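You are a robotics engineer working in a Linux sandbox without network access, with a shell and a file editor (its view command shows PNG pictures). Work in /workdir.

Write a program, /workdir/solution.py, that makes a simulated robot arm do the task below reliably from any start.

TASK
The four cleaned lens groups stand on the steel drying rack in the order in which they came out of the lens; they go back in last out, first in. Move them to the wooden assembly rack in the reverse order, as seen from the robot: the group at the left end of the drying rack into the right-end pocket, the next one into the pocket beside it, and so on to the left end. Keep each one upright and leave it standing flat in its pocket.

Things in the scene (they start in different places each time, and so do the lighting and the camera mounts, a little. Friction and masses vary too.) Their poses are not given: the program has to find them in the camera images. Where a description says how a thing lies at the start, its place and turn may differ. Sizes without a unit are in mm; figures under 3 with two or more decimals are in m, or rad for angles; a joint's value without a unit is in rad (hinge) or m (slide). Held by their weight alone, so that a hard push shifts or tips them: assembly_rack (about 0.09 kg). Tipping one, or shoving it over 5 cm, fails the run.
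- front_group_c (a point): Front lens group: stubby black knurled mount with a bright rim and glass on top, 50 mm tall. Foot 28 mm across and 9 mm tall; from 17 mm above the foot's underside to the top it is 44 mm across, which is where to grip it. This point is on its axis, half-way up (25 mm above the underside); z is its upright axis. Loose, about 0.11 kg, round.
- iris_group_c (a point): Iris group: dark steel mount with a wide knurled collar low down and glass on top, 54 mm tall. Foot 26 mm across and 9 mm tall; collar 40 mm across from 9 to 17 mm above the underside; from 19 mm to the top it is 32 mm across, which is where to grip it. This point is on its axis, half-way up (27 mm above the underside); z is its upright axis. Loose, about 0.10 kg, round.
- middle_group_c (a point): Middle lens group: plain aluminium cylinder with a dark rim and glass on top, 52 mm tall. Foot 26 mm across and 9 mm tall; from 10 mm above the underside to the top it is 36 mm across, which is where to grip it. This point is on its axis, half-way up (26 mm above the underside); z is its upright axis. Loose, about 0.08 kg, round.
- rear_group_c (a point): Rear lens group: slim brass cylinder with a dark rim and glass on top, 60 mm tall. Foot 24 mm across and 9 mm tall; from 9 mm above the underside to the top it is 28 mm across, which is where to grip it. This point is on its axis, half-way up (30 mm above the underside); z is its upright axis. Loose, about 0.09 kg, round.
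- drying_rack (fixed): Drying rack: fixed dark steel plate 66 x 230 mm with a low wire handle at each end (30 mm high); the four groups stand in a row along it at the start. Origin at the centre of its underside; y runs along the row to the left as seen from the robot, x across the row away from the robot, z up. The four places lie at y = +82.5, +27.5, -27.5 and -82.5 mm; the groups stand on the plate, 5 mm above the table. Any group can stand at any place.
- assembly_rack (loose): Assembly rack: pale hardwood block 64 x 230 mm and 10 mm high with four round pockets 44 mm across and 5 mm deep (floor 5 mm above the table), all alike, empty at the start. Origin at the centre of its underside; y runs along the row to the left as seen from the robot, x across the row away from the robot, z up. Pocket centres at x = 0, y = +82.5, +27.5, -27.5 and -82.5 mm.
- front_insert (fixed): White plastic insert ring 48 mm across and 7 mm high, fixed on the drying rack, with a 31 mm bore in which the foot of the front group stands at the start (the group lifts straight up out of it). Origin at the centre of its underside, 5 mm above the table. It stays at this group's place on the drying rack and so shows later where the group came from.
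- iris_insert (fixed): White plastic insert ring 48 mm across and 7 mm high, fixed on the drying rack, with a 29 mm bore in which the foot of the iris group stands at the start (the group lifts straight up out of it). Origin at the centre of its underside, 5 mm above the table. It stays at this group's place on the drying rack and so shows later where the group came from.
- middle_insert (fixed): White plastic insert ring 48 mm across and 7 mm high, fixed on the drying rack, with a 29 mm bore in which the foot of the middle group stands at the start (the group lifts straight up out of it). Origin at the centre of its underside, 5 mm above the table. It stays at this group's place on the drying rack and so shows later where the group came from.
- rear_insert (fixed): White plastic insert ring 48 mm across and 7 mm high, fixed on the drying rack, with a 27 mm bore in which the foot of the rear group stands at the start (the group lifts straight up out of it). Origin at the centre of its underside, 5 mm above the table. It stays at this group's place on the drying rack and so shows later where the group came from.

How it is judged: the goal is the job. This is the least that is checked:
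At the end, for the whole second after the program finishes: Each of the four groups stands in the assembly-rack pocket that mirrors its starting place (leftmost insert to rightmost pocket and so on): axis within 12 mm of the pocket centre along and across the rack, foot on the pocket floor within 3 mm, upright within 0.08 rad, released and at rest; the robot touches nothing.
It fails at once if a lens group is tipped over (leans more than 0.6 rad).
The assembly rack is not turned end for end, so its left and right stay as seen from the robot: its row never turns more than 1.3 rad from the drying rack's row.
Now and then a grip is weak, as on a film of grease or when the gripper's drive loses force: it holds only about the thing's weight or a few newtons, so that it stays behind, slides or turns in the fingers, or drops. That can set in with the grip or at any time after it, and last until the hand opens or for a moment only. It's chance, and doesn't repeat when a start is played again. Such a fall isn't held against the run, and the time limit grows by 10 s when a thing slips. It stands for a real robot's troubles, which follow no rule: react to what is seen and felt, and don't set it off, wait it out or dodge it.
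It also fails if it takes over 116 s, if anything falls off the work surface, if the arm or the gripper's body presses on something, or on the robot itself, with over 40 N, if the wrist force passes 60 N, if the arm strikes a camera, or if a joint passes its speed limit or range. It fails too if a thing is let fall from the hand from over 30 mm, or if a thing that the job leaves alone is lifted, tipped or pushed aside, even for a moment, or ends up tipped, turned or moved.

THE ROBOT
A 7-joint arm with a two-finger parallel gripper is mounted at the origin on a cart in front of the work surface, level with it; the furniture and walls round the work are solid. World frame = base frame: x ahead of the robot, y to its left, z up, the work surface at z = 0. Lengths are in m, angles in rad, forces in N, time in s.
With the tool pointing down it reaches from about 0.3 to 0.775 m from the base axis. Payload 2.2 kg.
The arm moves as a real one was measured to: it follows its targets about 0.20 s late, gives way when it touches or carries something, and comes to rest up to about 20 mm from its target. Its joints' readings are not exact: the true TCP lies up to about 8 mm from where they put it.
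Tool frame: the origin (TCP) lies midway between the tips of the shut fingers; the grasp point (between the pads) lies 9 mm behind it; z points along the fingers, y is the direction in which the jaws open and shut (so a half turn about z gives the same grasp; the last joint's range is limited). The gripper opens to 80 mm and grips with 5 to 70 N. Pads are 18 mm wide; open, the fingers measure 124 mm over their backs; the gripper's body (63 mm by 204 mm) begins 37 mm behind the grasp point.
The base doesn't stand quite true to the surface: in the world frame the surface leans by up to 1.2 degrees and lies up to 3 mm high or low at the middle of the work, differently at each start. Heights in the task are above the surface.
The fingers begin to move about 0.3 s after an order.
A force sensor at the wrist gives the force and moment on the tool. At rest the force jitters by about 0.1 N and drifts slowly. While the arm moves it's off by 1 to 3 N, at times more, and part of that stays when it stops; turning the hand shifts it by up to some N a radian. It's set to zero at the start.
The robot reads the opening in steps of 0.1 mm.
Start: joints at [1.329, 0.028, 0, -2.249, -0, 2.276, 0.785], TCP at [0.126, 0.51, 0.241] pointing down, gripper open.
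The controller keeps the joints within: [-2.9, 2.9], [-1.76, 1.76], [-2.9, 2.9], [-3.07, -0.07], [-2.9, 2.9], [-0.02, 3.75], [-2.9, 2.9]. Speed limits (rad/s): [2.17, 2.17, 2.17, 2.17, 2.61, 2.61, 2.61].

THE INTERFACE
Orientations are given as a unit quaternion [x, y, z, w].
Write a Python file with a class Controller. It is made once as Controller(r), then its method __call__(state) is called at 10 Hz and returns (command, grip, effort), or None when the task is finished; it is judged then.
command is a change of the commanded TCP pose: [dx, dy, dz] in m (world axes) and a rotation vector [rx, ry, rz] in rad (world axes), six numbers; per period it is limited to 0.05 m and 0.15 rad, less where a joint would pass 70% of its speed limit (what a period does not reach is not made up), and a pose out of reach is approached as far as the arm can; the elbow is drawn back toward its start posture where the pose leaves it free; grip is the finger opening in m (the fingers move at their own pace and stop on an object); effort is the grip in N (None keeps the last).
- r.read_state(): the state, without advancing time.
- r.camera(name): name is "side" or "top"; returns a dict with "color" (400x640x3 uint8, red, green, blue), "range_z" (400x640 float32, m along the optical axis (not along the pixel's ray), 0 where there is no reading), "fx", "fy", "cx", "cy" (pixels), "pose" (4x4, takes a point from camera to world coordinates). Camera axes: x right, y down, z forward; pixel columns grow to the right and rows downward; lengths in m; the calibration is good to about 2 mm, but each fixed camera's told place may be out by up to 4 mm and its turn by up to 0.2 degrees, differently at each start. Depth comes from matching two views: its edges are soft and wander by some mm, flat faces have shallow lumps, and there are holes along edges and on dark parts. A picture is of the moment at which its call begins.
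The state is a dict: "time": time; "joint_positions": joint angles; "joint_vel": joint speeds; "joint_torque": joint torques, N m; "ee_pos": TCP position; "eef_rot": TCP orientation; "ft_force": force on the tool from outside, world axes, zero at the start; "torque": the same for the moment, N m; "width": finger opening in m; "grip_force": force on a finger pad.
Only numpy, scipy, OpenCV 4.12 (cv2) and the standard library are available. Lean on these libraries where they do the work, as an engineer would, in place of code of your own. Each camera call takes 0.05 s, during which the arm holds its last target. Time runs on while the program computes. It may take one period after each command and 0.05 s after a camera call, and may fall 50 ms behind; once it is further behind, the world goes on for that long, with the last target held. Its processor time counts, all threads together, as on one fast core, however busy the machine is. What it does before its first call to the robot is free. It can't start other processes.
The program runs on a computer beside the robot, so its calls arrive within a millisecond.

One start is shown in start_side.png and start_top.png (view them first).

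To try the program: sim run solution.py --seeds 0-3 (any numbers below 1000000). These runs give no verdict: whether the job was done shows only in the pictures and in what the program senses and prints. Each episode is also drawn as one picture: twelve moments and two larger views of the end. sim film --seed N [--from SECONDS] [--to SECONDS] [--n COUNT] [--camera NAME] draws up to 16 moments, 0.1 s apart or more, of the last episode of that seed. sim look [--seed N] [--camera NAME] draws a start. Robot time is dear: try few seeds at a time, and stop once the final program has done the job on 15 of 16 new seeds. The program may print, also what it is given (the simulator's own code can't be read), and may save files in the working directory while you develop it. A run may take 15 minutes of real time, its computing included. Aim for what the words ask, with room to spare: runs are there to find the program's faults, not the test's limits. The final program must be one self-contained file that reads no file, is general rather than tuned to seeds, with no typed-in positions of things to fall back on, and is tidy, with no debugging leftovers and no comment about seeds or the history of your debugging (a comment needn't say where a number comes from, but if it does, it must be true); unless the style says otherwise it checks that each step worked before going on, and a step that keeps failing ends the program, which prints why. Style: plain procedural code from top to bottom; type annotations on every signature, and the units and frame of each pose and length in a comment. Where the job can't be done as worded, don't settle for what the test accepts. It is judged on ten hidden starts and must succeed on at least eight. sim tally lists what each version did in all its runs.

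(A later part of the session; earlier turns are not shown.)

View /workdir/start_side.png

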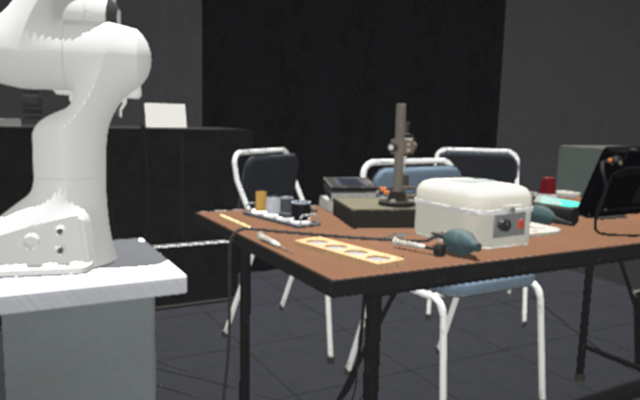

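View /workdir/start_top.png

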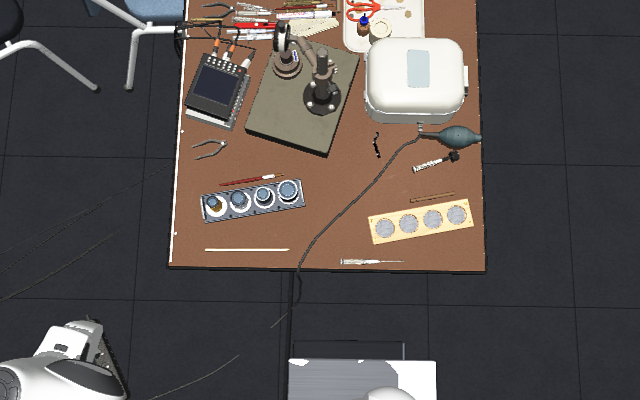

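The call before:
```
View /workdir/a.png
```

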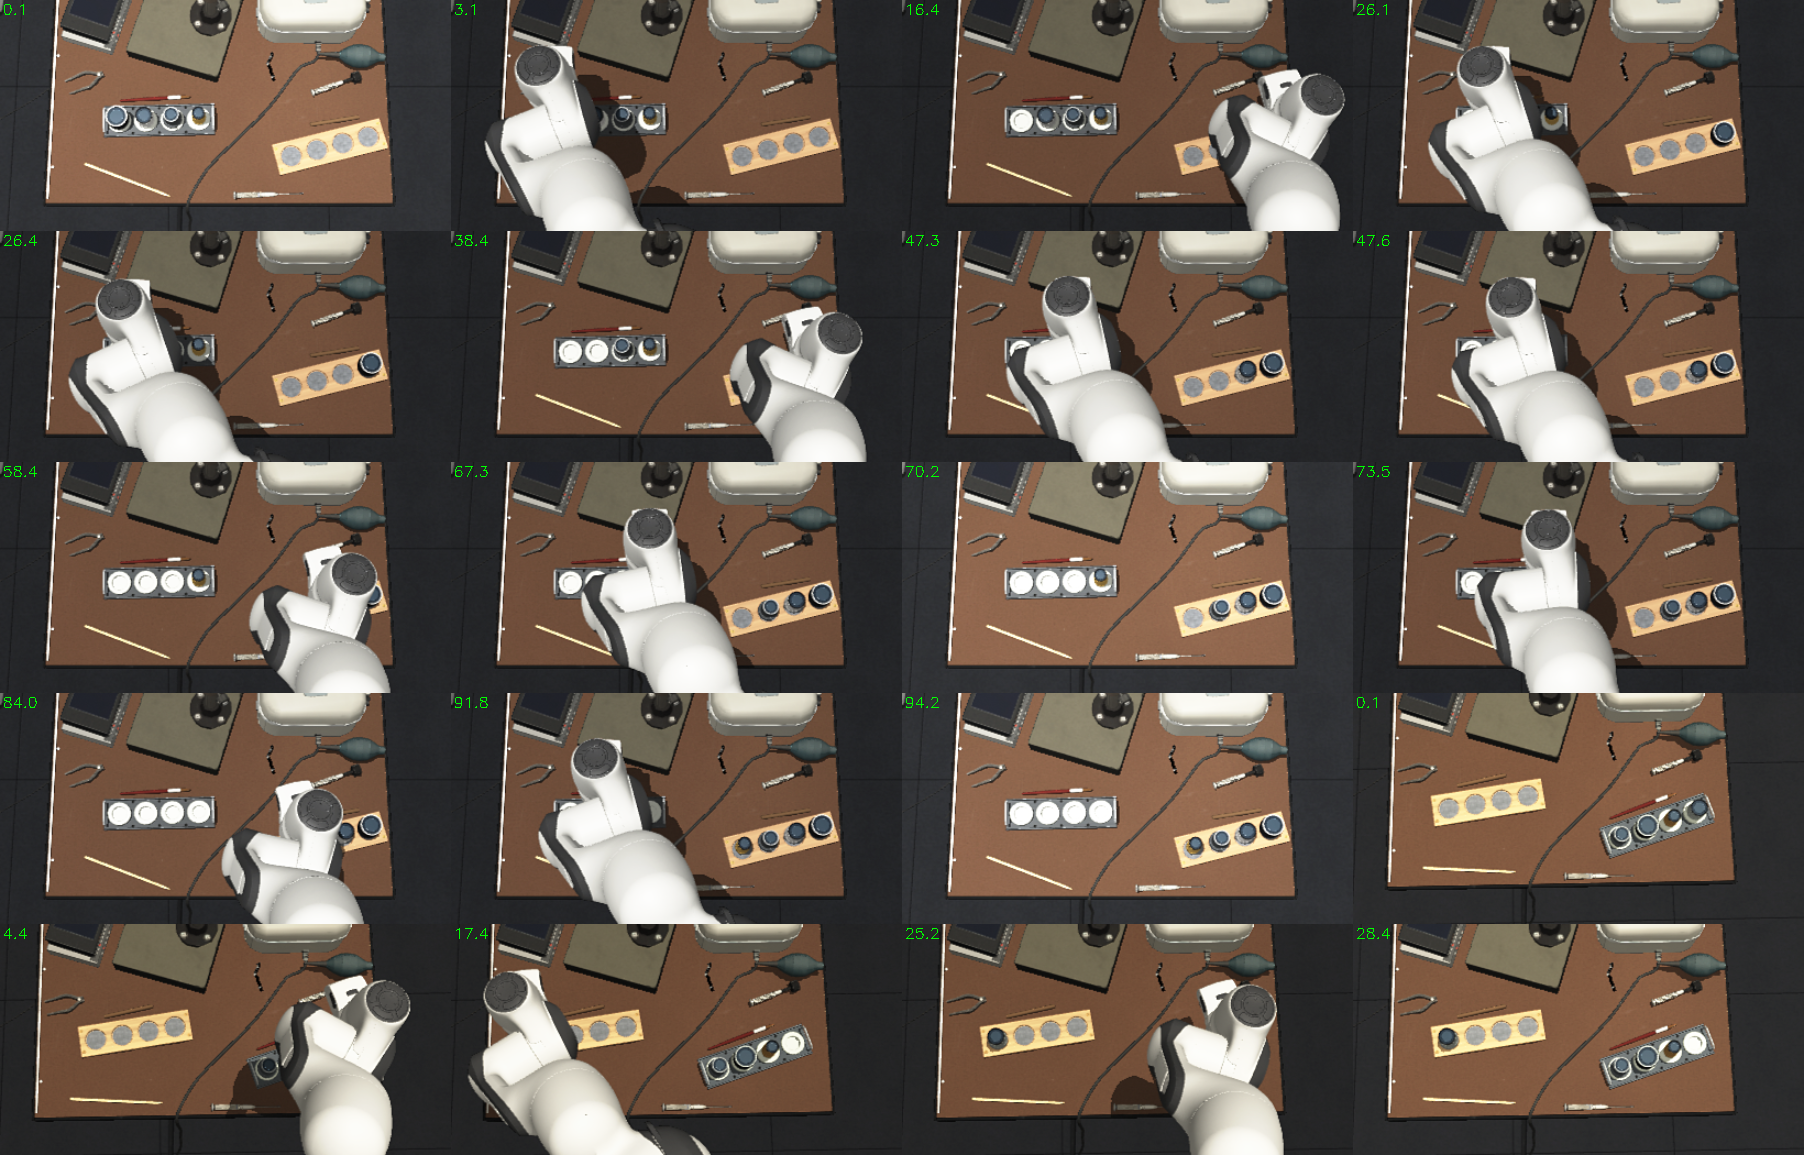

